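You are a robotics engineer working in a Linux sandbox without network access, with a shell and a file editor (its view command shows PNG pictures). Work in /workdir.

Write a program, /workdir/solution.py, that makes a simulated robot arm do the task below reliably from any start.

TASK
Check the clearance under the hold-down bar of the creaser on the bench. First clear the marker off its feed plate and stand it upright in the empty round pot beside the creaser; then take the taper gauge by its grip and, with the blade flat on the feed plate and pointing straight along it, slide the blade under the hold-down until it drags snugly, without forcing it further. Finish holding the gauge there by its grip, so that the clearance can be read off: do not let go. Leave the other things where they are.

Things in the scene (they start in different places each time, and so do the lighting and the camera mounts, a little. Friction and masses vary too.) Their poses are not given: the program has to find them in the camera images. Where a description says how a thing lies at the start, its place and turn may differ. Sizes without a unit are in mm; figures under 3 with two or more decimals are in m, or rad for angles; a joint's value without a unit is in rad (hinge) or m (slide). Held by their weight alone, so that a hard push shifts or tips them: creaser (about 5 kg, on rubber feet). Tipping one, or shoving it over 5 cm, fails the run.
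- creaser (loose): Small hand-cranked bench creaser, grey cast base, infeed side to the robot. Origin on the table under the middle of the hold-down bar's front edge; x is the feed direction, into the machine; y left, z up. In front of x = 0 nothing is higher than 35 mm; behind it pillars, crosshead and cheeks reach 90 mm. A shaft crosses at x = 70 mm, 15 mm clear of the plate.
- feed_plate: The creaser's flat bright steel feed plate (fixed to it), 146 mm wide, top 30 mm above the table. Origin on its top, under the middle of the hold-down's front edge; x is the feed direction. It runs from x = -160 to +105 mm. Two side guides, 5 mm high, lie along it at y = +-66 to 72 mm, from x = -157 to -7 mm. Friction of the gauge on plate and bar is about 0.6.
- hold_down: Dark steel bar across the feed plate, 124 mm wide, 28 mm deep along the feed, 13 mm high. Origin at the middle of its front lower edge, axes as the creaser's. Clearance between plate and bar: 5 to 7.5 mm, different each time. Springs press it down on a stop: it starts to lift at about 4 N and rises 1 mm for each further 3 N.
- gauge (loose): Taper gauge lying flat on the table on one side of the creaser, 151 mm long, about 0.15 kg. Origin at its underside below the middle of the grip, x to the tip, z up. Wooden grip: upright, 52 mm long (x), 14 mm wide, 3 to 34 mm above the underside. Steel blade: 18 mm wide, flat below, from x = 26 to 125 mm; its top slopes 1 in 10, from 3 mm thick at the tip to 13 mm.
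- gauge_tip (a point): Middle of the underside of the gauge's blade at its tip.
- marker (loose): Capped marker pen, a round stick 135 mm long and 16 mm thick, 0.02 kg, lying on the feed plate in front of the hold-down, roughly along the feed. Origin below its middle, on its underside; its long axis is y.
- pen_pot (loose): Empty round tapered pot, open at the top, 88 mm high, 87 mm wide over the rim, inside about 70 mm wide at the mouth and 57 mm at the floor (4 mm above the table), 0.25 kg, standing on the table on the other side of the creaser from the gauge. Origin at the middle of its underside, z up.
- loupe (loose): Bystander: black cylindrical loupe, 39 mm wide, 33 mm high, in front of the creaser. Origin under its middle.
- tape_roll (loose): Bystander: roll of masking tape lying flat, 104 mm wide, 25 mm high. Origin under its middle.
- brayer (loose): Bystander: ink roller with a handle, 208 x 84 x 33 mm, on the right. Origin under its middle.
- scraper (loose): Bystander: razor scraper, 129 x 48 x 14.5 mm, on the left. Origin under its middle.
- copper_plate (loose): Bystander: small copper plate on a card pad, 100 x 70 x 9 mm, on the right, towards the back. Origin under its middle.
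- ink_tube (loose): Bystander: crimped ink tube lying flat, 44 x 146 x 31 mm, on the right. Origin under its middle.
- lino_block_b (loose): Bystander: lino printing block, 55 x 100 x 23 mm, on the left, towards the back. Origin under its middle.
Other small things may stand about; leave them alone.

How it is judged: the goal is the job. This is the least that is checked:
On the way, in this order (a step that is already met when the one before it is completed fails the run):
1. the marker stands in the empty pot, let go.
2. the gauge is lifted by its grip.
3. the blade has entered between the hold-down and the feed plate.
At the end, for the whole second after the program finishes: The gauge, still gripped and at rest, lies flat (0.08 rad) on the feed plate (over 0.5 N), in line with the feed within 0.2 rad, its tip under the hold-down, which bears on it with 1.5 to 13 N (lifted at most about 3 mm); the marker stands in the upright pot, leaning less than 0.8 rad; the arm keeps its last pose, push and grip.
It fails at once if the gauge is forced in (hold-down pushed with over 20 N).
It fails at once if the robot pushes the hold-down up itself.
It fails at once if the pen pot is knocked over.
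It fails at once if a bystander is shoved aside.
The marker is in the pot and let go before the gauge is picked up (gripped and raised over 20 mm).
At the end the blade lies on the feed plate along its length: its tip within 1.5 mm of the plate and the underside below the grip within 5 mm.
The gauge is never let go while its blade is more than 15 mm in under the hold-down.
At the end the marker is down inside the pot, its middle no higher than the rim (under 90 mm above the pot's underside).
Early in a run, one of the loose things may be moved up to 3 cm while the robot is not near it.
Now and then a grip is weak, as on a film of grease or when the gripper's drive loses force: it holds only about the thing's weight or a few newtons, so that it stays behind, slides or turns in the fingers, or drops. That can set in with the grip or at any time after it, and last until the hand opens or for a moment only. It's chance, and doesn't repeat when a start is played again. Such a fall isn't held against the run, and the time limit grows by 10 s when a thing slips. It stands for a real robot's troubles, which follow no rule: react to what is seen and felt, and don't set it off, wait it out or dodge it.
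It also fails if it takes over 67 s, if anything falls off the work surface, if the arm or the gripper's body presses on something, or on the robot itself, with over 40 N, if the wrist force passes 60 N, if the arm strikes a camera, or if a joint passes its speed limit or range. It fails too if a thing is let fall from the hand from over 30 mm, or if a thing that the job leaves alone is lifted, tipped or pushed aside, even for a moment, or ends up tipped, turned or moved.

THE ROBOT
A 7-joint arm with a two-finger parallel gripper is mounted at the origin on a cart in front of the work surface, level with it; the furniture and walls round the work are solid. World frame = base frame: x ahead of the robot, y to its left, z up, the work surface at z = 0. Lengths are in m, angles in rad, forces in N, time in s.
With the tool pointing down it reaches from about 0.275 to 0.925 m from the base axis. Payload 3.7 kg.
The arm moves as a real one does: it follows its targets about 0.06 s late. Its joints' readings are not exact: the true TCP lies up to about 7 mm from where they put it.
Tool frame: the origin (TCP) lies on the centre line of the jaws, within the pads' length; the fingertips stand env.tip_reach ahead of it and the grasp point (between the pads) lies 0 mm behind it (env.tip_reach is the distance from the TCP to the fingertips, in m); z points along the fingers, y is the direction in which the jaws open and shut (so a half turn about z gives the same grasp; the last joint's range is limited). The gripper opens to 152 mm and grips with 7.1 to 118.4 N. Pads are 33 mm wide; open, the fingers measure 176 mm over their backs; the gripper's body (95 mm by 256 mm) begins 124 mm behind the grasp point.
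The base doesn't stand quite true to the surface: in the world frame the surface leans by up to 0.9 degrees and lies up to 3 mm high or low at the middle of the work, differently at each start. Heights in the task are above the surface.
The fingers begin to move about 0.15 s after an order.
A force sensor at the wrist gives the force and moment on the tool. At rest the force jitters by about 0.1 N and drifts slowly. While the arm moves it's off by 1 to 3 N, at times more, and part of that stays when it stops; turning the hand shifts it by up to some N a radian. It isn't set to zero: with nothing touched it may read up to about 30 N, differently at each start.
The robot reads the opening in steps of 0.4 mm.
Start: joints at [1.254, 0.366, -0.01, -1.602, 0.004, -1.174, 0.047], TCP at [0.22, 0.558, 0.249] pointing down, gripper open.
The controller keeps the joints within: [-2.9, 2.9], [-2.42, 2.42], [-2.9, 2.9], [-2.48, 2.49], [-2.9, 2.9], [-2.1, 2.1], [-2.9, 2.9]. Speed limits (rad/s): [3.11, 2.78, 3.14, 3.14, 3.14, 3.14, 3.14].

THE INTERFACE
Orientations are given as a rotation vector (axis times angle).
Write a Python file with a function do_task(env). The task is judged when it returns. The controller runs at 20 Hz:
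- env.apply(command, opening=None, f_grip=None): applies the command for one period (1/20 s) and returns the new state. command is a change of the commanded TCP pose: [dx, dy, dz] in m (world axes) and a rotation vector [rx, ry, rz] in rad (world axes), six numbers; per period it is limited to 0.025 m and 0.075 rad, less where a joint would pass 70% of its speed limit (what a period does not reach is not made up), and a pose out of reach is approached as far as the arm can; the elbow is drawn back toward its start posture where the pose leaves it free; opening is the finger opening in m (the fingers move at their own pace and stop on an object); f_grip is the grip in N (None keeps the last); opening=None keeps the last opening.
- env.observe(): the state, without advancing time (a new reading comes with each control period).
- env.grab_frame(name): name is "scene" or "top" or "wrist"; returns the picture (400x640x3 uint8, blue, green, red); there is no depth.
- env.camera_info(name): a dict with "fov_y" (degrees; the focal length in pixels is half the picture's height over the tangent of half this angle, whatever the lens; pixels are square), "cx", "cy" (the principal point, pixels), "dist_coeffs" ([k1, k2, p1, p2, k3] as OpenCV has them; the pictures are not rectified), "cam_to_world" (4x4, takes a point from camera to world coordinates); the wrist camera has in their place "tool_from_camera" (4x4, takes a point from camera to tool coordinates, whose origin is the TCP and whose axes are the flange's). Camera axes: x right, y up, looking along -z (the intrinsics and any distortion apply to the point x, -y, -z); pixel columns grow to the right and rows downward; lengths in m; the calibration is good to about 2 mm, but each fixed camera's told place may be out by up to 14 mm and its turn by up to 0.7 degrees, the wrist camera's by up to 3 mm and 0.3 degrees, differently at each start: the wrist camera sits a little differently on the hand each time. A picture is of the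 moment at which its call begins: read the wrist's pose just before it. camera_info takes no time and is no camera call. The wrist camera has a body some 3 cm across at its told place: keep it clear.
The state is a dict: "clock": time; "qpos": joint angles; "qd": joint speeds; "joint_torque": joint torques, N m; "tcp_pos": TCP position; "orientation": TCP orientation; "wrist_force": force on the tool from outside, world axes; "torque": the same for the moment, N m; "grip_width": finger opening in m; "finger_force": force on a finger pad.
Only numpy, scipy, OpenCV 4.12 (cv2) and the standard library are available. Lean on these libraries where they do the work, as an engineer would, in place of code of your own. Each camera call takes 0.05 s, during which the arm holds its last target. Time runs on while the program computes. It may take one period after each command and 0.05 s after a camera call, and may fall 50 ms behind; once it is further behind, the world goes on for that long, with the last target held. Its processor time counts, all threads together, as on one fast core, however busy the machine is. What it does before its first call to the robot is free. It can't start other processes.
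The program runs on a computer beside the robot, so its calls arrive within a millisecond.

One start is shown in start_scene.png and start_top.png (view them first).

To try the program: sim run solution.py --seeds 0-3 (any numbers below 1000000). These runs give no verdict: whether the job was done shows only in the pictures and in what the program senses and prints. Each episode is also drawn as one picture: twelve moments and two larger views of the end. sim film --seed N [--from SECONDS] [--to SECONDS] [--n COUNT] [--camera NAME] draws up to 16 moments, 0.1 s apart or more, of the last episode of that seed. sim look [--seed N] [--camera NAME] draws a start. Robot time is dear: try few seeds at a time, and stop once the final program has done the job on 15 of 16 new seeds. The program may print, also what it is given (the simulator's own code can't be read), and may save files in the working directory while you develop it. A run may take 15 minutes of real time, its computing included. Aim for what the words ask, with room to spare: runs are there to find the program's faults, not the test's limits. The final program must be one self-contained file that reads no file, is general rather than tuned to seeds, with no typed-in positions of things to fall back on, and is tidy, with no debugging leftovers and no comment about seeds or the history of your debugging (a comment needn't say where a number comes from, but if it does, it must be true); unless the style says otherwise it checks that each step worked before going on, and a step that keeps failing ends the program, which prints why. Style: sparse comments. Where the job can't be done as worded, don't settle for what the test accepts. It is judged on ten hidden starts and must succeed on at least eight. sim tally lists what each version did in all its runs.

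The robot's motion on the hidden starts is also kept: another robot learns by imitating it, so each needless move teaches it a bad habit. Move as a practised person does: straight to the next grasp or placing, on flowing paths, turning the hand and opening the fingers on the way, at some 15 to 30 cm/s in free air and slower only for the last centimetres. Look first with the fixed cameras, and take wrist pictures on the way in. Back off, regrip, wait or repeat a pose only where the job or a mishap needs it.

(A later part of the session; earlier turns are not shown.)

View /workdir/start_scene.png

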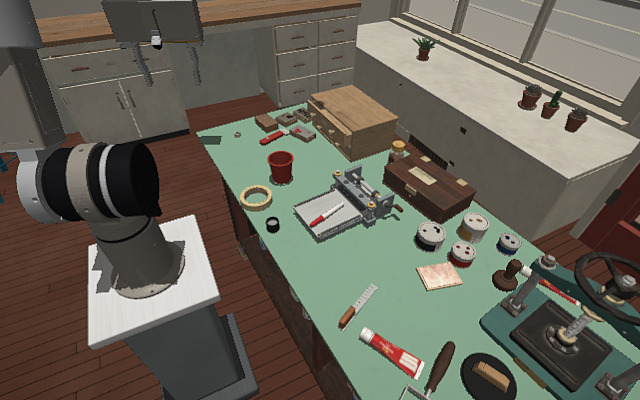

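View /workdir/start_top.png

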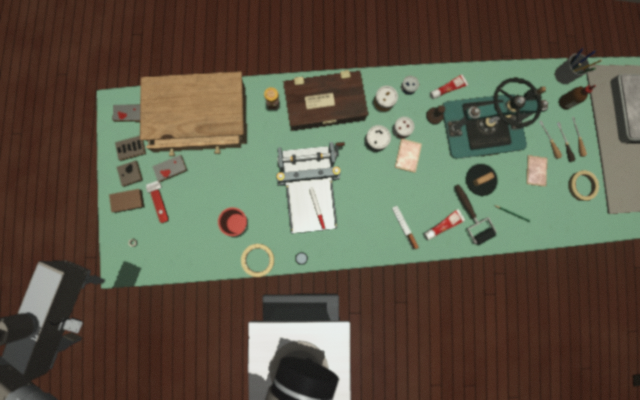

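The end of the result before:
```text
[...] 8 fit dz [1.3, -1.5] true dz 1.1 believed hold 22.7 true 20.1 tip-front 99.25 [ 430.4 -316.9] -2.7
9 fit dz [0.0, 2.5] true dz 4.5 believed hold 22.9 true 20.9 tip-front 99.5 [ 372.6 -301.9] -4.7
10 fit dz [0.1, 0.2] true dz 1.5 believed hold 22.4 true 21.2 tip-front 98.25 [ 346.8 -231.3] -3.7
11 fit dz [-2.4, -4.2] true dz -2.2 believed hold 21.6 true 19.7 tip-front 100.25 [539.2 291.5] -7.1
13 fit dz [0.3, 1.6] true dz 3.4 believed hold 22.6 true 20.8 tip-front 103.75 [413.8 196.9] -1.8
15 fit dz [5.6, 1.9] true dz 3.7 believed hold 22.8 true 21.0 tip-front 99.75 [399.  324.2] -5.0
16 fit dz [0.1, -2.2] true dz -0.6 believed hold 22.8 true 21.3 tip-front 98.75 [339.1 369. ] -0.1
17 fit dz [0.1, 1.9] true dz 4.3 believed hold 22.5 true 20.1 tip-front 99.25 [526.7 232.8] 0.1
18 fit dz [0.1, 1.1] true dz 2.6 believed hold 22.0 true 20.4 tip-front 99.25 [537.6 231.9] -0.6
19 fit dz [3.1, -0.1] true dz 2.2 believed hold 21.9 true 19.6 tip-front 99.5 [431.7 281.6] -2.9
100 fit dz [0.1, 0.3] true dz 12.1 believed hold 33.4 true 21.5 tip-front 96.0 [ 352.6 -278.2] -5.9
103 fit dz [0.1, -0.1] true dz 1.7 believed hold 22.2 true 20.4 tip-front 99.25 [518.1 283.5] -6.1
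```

```bash
cd /workdir && sim run solution.py --seeds 100 | grep -v "printed\|drawn" | sed 's/(forces smoothed.*limit)//'; sim run solution.py --seeds 200-205 | grep -v printed | sed 's/(forces smoothed.*limit)//'
```

```text
seed 100: ran (21.2 s, 0.1 s of it while the program computed)
  peaks : {'wrist_N': 14.63, 'joint_speed': 0.35}
    The gauge drags snugly with its tip 50 mm in.
1 run
seed 200: ran (19.65 s, 0.25 s of it while the program computed)
  peaks : {'wrist_N': 12.63, 'joint_speed': 0.36}
    The gauge drags snugly with its tip 35 mm in.
seed 201: ran (21.53 s, 0.18 s of it while the program computed)
  peaks : {'wrist_N': 15.27, 'joint_speed': 0.34}
    The gauge drags snugly with its tip 30 mm in.
seed 202: ran (21.27 s, 0.17 s of it while the program computed)
  peaks : {'wrist_N': 15.13, 'joint_speed': 0.47}
    The gauge drags snugly with its tip 44 mm in.
seed 203: ran (20.95 s, 0.15 s of it while the program computed)
  peaks : {'wrist_N': 18.74, 'joint_speed': 0.4}
    The gauge drags snugly with its tip 30 mm in.
seed 204: ran (21.43 s, 0.18 s of it while the program computed)
  peaks : {'wrist_N': 24.69, 'joint_speed': 0.49}
    The gauge drags snugly with its tip 40 mm in.
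seed 205: ran (26.92 s, 0.28 s of it while the program computed)
  peaks : {'wrist_N': 14.19, 'joint_speed': 0.36}
    At 14.7 s: the gauge is not in the fingers.
    The gauge drags snugly with its tip 49 mm in.
seed 200 drawn, picture: /workdir/pics/film_64_200.png
seed 201 drawn, picture: /workdir/pics/film_64_201.png
seed 202 drawn, picture: /workdir/pics/film_64_202.png
seed 203 drawn, picture: /workdir/pics/film_64_203.png
seed 204 drawn, picture: /workdir/pics/film_64_204.png
seed 205 drawn, picture: /workdir/pics/film_64_205.png
6 run
```

```bash
cd /workdir && cat > dev/ends.py <<'EOF'
import sys,glob,os,cv2,numpy as np
o=[]
for k in range(int(sys.argv[1]),int(sys.argv[2])+1):
    im=cv2.imread(max(glob.glob(f'pics/film_*_{k}.png'),key=os.path.getmtime))[675:]
    a=np.hstack([im[:340,100:500],cv2.resize(im[100:340,720:1080],(510,340),interpolation=cv2.INTER_CUBIC)]);cv2.putText(a,str(k),(5,25),0,.8,(0,255,255),2);o.append(a)
if len(o)%2:o.append(o[0]*0)
cv2.imwrite('dev/m.png',np.vstack([np.hstack(o[i:i+2]) for i in range(0,len(o),2)]))
EOF
python3 dev/ends.py 200 205; sim film --seed 205 --from 13 --to 21 --n 16 --camera wrist
```

View /workdir/dev/m.png

View /workdir/pics/part_9_205.png

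```text
picture: /workdir/pics/part_9_205.png
```

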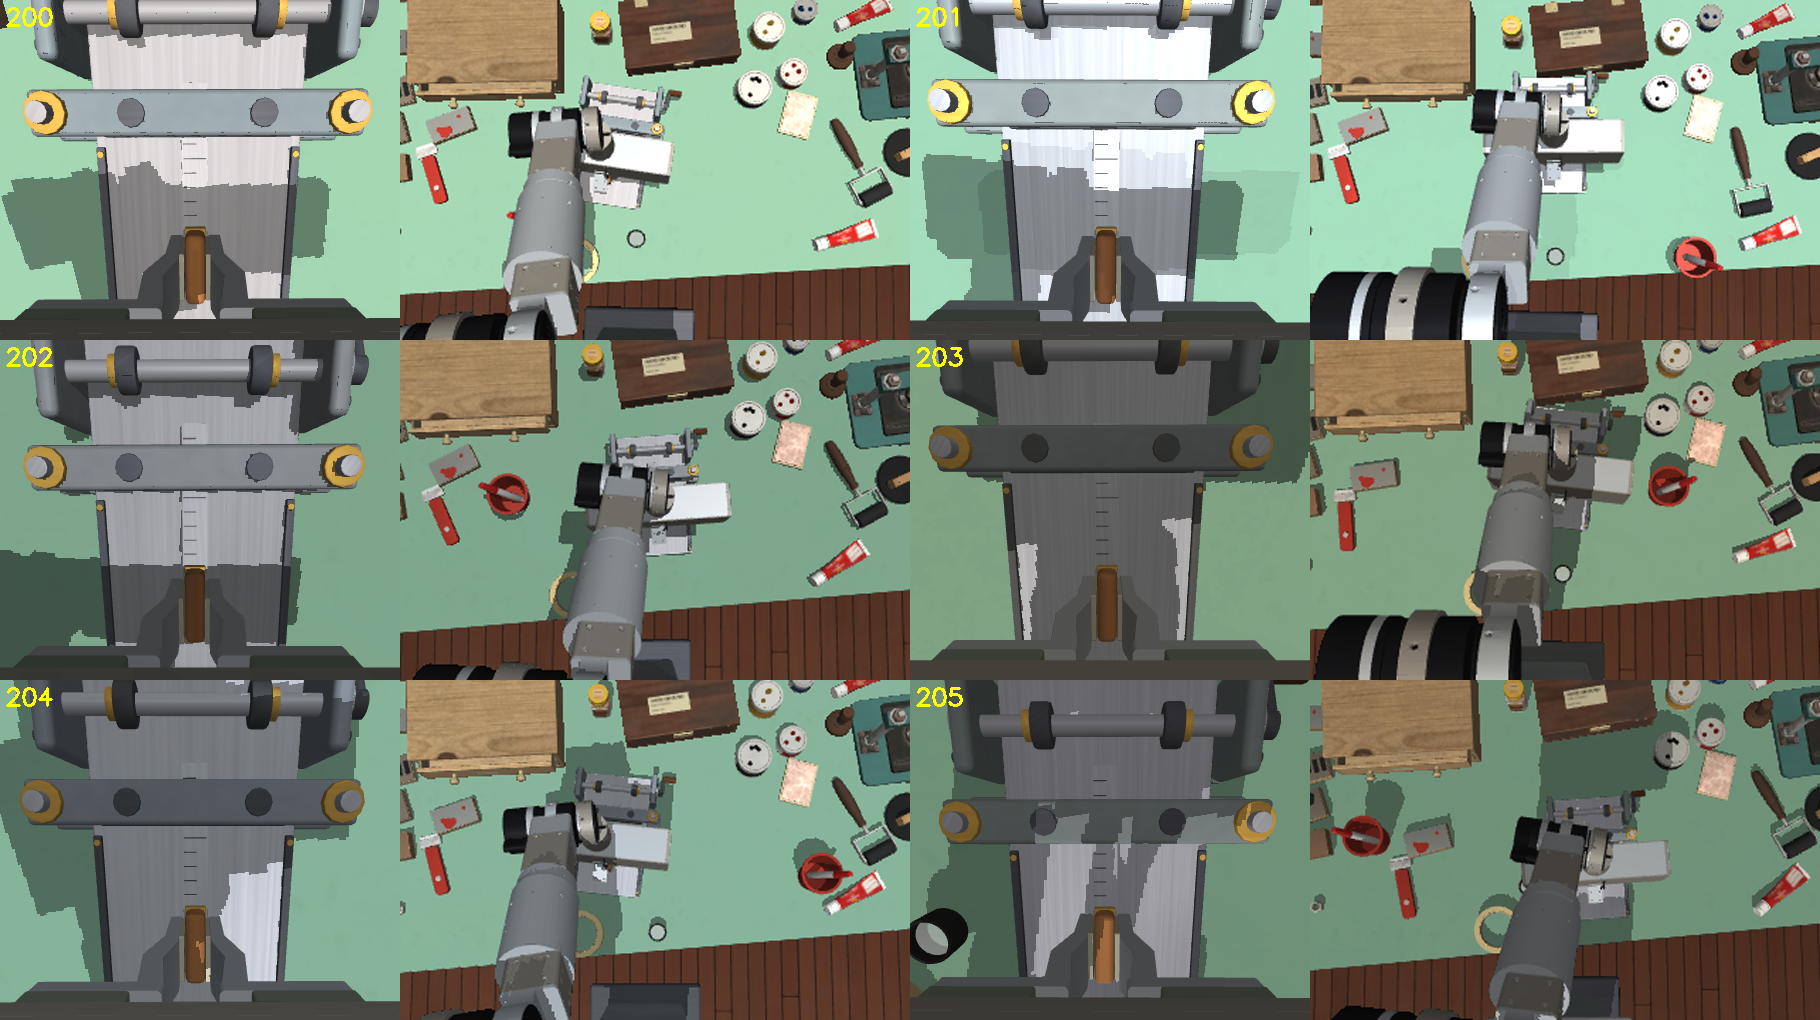

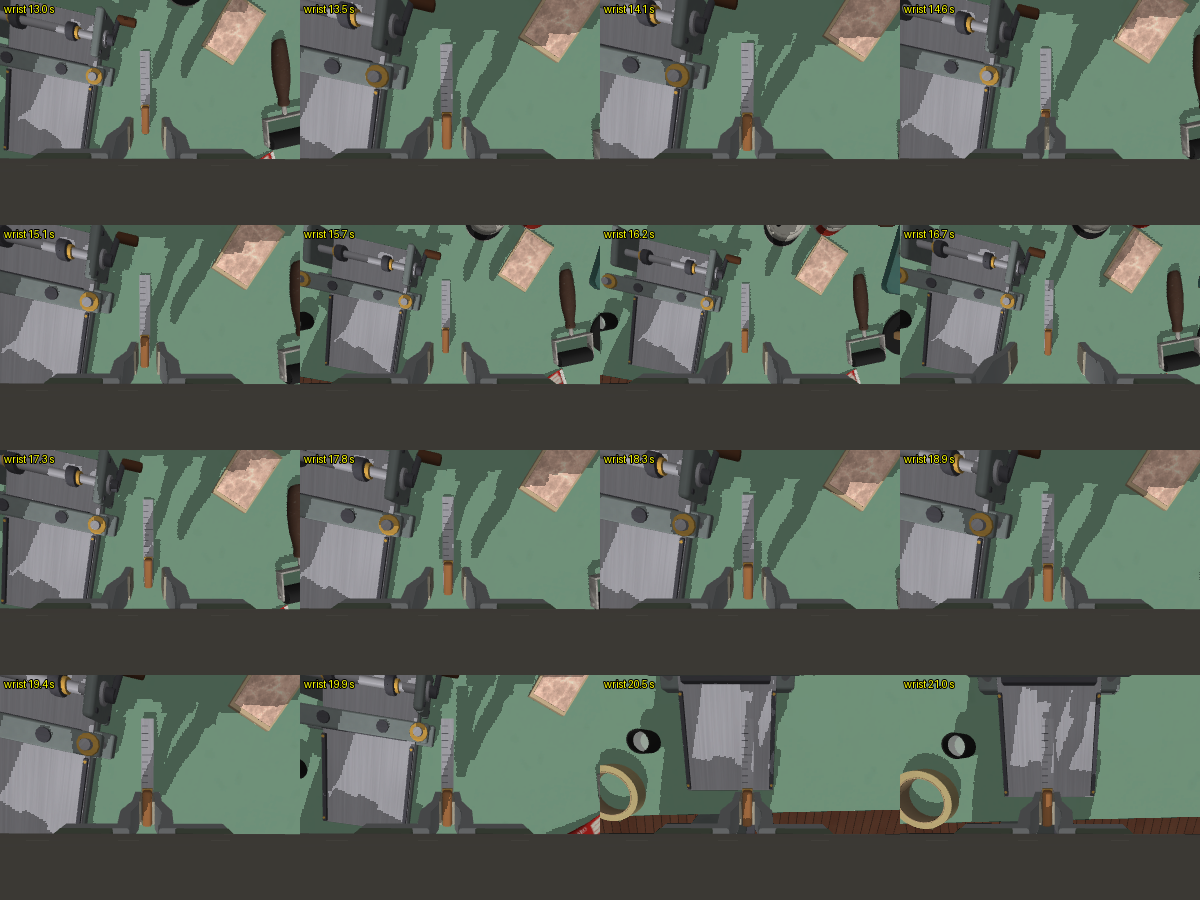

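```bash
cd /workdir && sim run solution.py --seeds 206-210 | grep -v "printed\|drawn" | sed 's/(forces smoothed.*limit)//'; python3 dev/ends.py 206 210
```

View /workdir/dev/m.png

```text
seed 206: ran (21.04 s, 0.19 s of it while the program computed)
  peaks : {'wrist_N': 15.05, 'joint_speed': 0.37}
    The gauge drags snugly with its tip 43 mm in.
seed 207: ran (21.38 s, 0.08 s of it while the program computed)
  peaks : {'wrist_N': 23.05, 'joint_speed': 0.41}
    The gauge drags snugly with its tip 28 mm in.
seed 208: ran (22.02 s, 0.23 s of it while the program computed)
  peaks : {'wrist_N': 14.78, 'joint_speed': 0.44}
    The gauge drags snugly with its tip 50 mm in.
seed 209: ran (21.04 s, 0.19 s of it while the program computed)
  peaks : {'wrist_N': 12.32, 'joint_speed': 0.37}
    The gauge drags snugly with its tip 39 mm in.
seed 210: ran (21.92 s, 0.23 s of it while the program computed)
  peaks : {'wrist_N': 17.21, 'joint_speed': 0.35}
    The gauge drags snugly with its tip 38 mm in.
5 run
```

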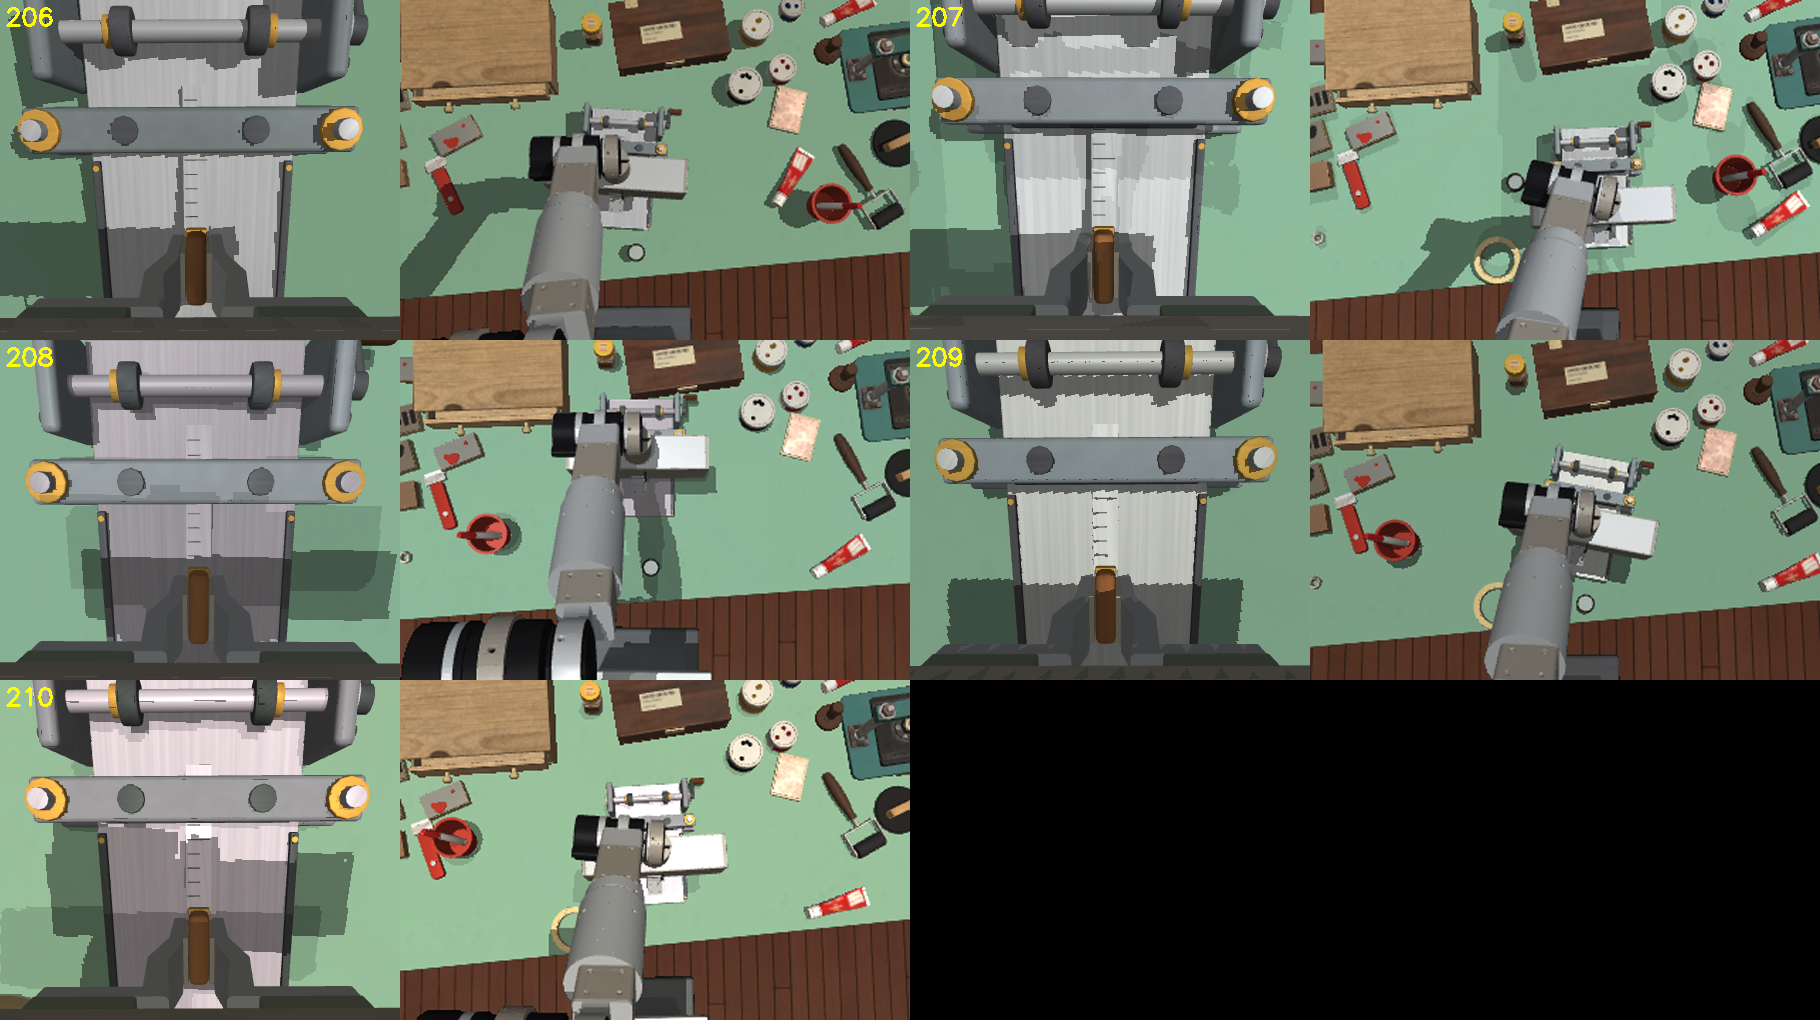

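```bash
cd /workdir && sim run solution.py --seeds 211-215 | grep -v "printed\|drawn" | sed 's/(forces smoothed.*limit)//'; python3 dev/ends.py 211 215; sim tally
```

View /workdir/dev/m.png

```text
seed 211: ran (21.6 s, 0.25 s of it while the program computed)
  peaks : {'wrist_N': 22.52, 'joint_speed': 0.36}
    The gauge drags snugly with its tip 33 mm in.
seed 212: ran (20.65 s, 0.2 s of it while the program computed)
  peaks : {'wrist_N': 18.15, 'joint_speed': 0.5}
    The gauge drags snugly with its tip 36 mm in.
seed 213: ran (21.02 s, 0.17 s of it while the program computed)
  peaks : {'wrist_N': 15.24, 'joint_speed': 0.49}
    The gauge drags snugly with its tip 50 mm in.
seed 214: ran (21.68 s, 0.13 s of it while the program computed)
  peaks : {'wrist_N': 22.65, 'joint_speed': 0.42}
    The gauge drags snugly with its tip 50 mm in.
seed 215: ran (23.34 s, 0.09 s of it while the program computed)
  peaks : {'wrist_N': 27.08, 'joint_speed': 0.46}
    At 4.8 s: the marker is not in the fingers.
    The gauge drags snugly with its tip 29 mm in.
5 run
versions 1-7: 36 runs
version 8, dev/run.py: 1 runs, on seeds 3; peak wrist force 81 N, highest fall 47 mm, largest shift of a thing to be left alone 0 mm
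version 9, dev/run.py: 1 runs, on seeds 3; peak wrist force 20 N, highest fall 19 mm, largest shift of a thing to be left alone 0 mm
version 10, dev/run.py: 1 runs, on seeds 3; peak wrist force 13 N, highest fall 47 mm, largest shift of a thing to be left alone 0 mm
version 11, dev/run.py: 1 runs, on seeds 3; peak wrist force 40 N, highest fall 19 mm, largest shift of a thing to be left alone 0 mm
version 12, dev/run.py: 1 runs, on seeds 3; peak wrist force 20 N, highest fall 21 mm, largest shift of a thing to be left alone 1 mm
version 13, dev/run.py: 4 runs, on seeds 12-15; peak wrist force 28 N, highest fall 70 mm, largest shift of a thing to be left alone 0 mm
version 14, dev/run.py: 1 runs, on seeds 0; peak wrist force 18 N, highest fall 0 mm, largest shift of a thing to be left alone 0 mm
version 15, dev/run.py: 1 runs, on seeds 0; peak wrist force 12 N, highest fall 2 mm, largest shift of a thing to be left alone 0 mm
version 16, dev/run.py: 4 runs, on seeds 16-19; peak wrist force 24 N, highest fall 2 mm, largest shift of a thing to be left alone 0 mm
version 17, solution.py: 4 runs, on seeds 100-103; peak wrist force 38 N, highest fall 1 mm, largest shift of a thing to be left alone 0 mm
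version 18, dev/run.py: 2 runs, on seeds 100,103; peak wrist force 31 N, highest fall 1 mm, largest shift of a thing to be left alone 0 mm
version 19, solution.py as it stands: 17 runs, on seeds 100,200-215; peak wrist force 27 N, highest fall 3 mm, largest shift of a thing to be left alone 0 mm
```

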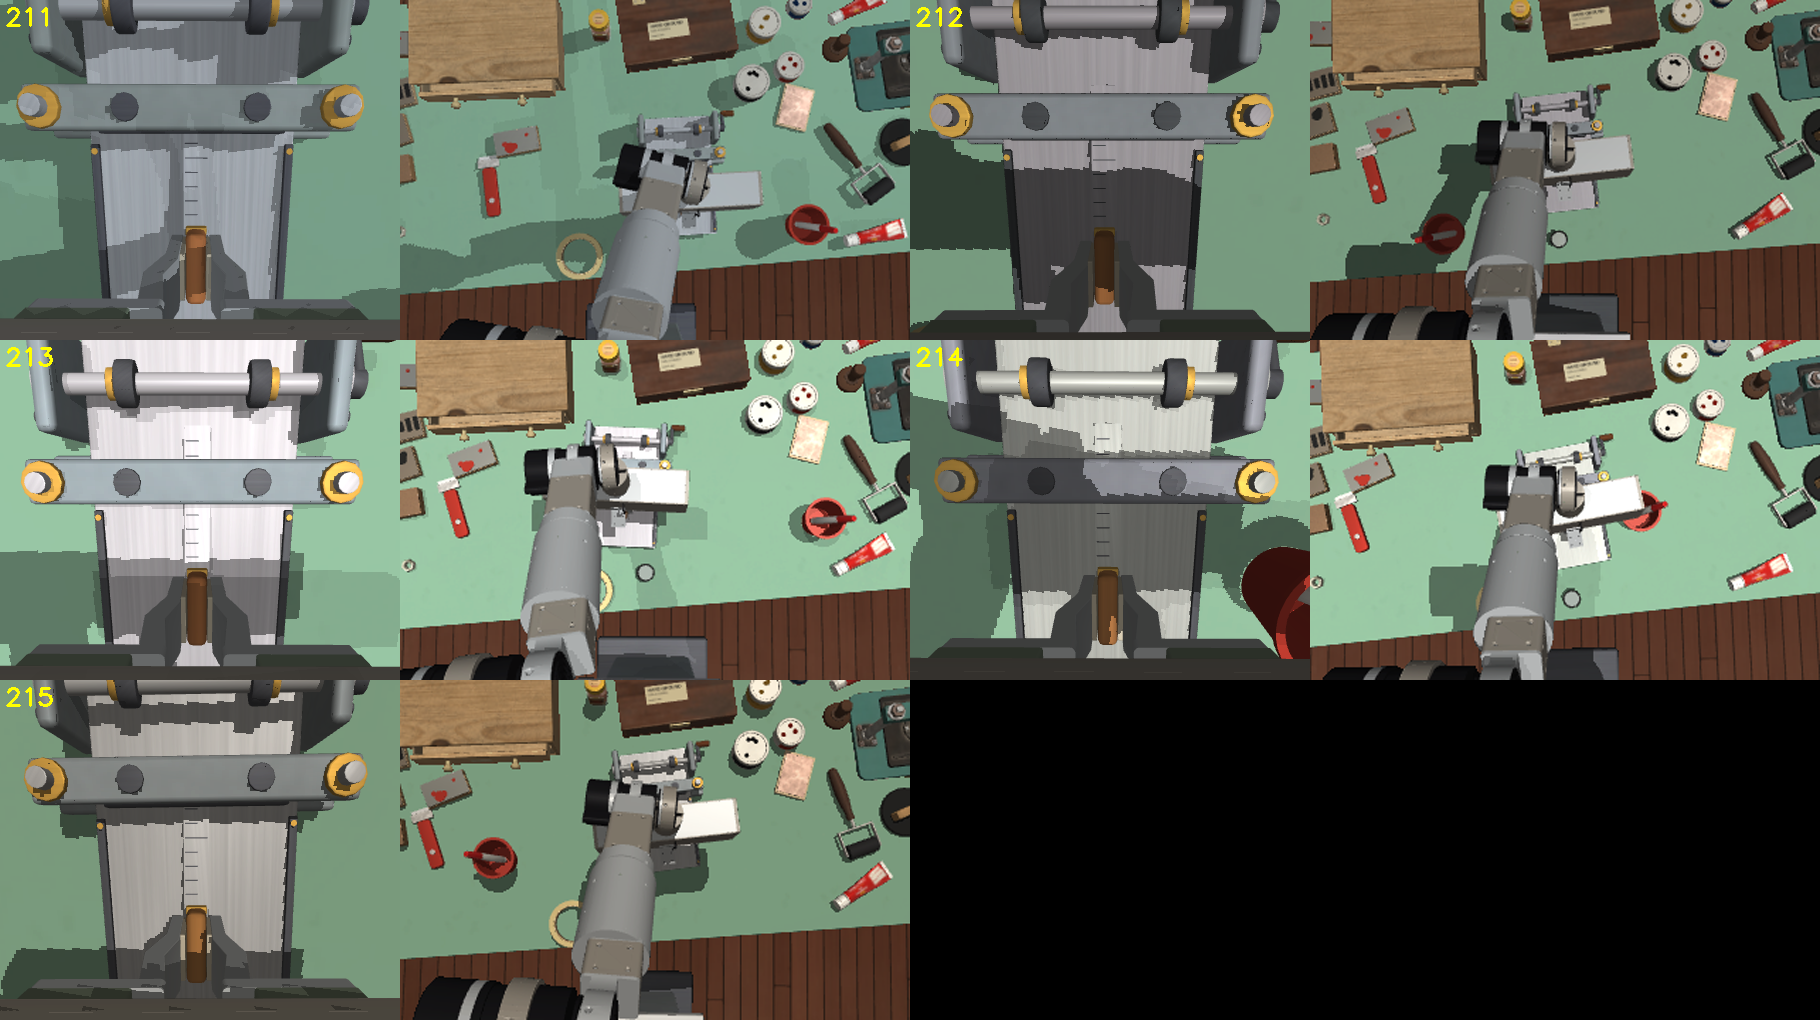

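```bash
cd /workdir && grep -n "#" solution.py | grep -v -- "------"; grep -nE "open\(|pickle|DEV|seed" solution.py; python3 -m pyflakes solution.py; sim tally | tail -1
```

```text
167:# A model is its half extent and its layers: (colour, height, patch, patch with its surround).
326:    tip, rear = (clear & (bgr[..., 1] > 1.05 * bgr[..., 2]))[0].tolist()  # which ends show against the table
397:    if red[(xs > 0.045) & (xs < 0.07)].mean() > 0.5:  # the label hides where the cap ends
408:    if angles[best] < angle - 0.15:  # gravity does not turn it this way: something grey lies behind it
426:MOST_SHIFT, MOST_TURN = 0.024, 0.072  # per period
544:BRISK, WARY = 0.25, 0.8  # time constants of a descent; a fallen thing may lie close to something hard
545:LEVEL_DOUBT = 0.011  # how far the surface under a thing can seem off the creaser's
546:LATE_CORRECTION = np.array([0.013, 0.013, 0.013, 0.15, 0.15])  # more than this and the descent starts afresh
547:MARKER_HOLD = 0.025  # from the cap's end
548:STEEPEST_TILT = 1.2  # keeps the wrist camera above the creaser
553:FIRM_GRIP, LIGHT_GRIP = 40.0, 15.0  # held lightly, a thing yields to what it touches
556:SNUG_DEPTH = 0.006  # past the first drag
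564:        middle = np.array([0.5, 0.0, 0.0, 0.0])  # of the arm's reach
666:        if width < 0.0135:  # pinched above its middle: another try would have to go deeper
784:            if left < 0.01 and arm.jolt()[2] > 6.0:  # down early: it hangs lower than was thought
854:            if pressed:  # the flat underside bears down stiffly: ease it up about the tip
989:        mishaps = {False: 0, True: 0}  # before and after the marker is stowed
version 19, solution.py as it stands: 17 runs, on seeds 100,200-215; peak wrist force 27 N, highest fall 3 mm, largest shift of a thing to be left alone 0 mm
```

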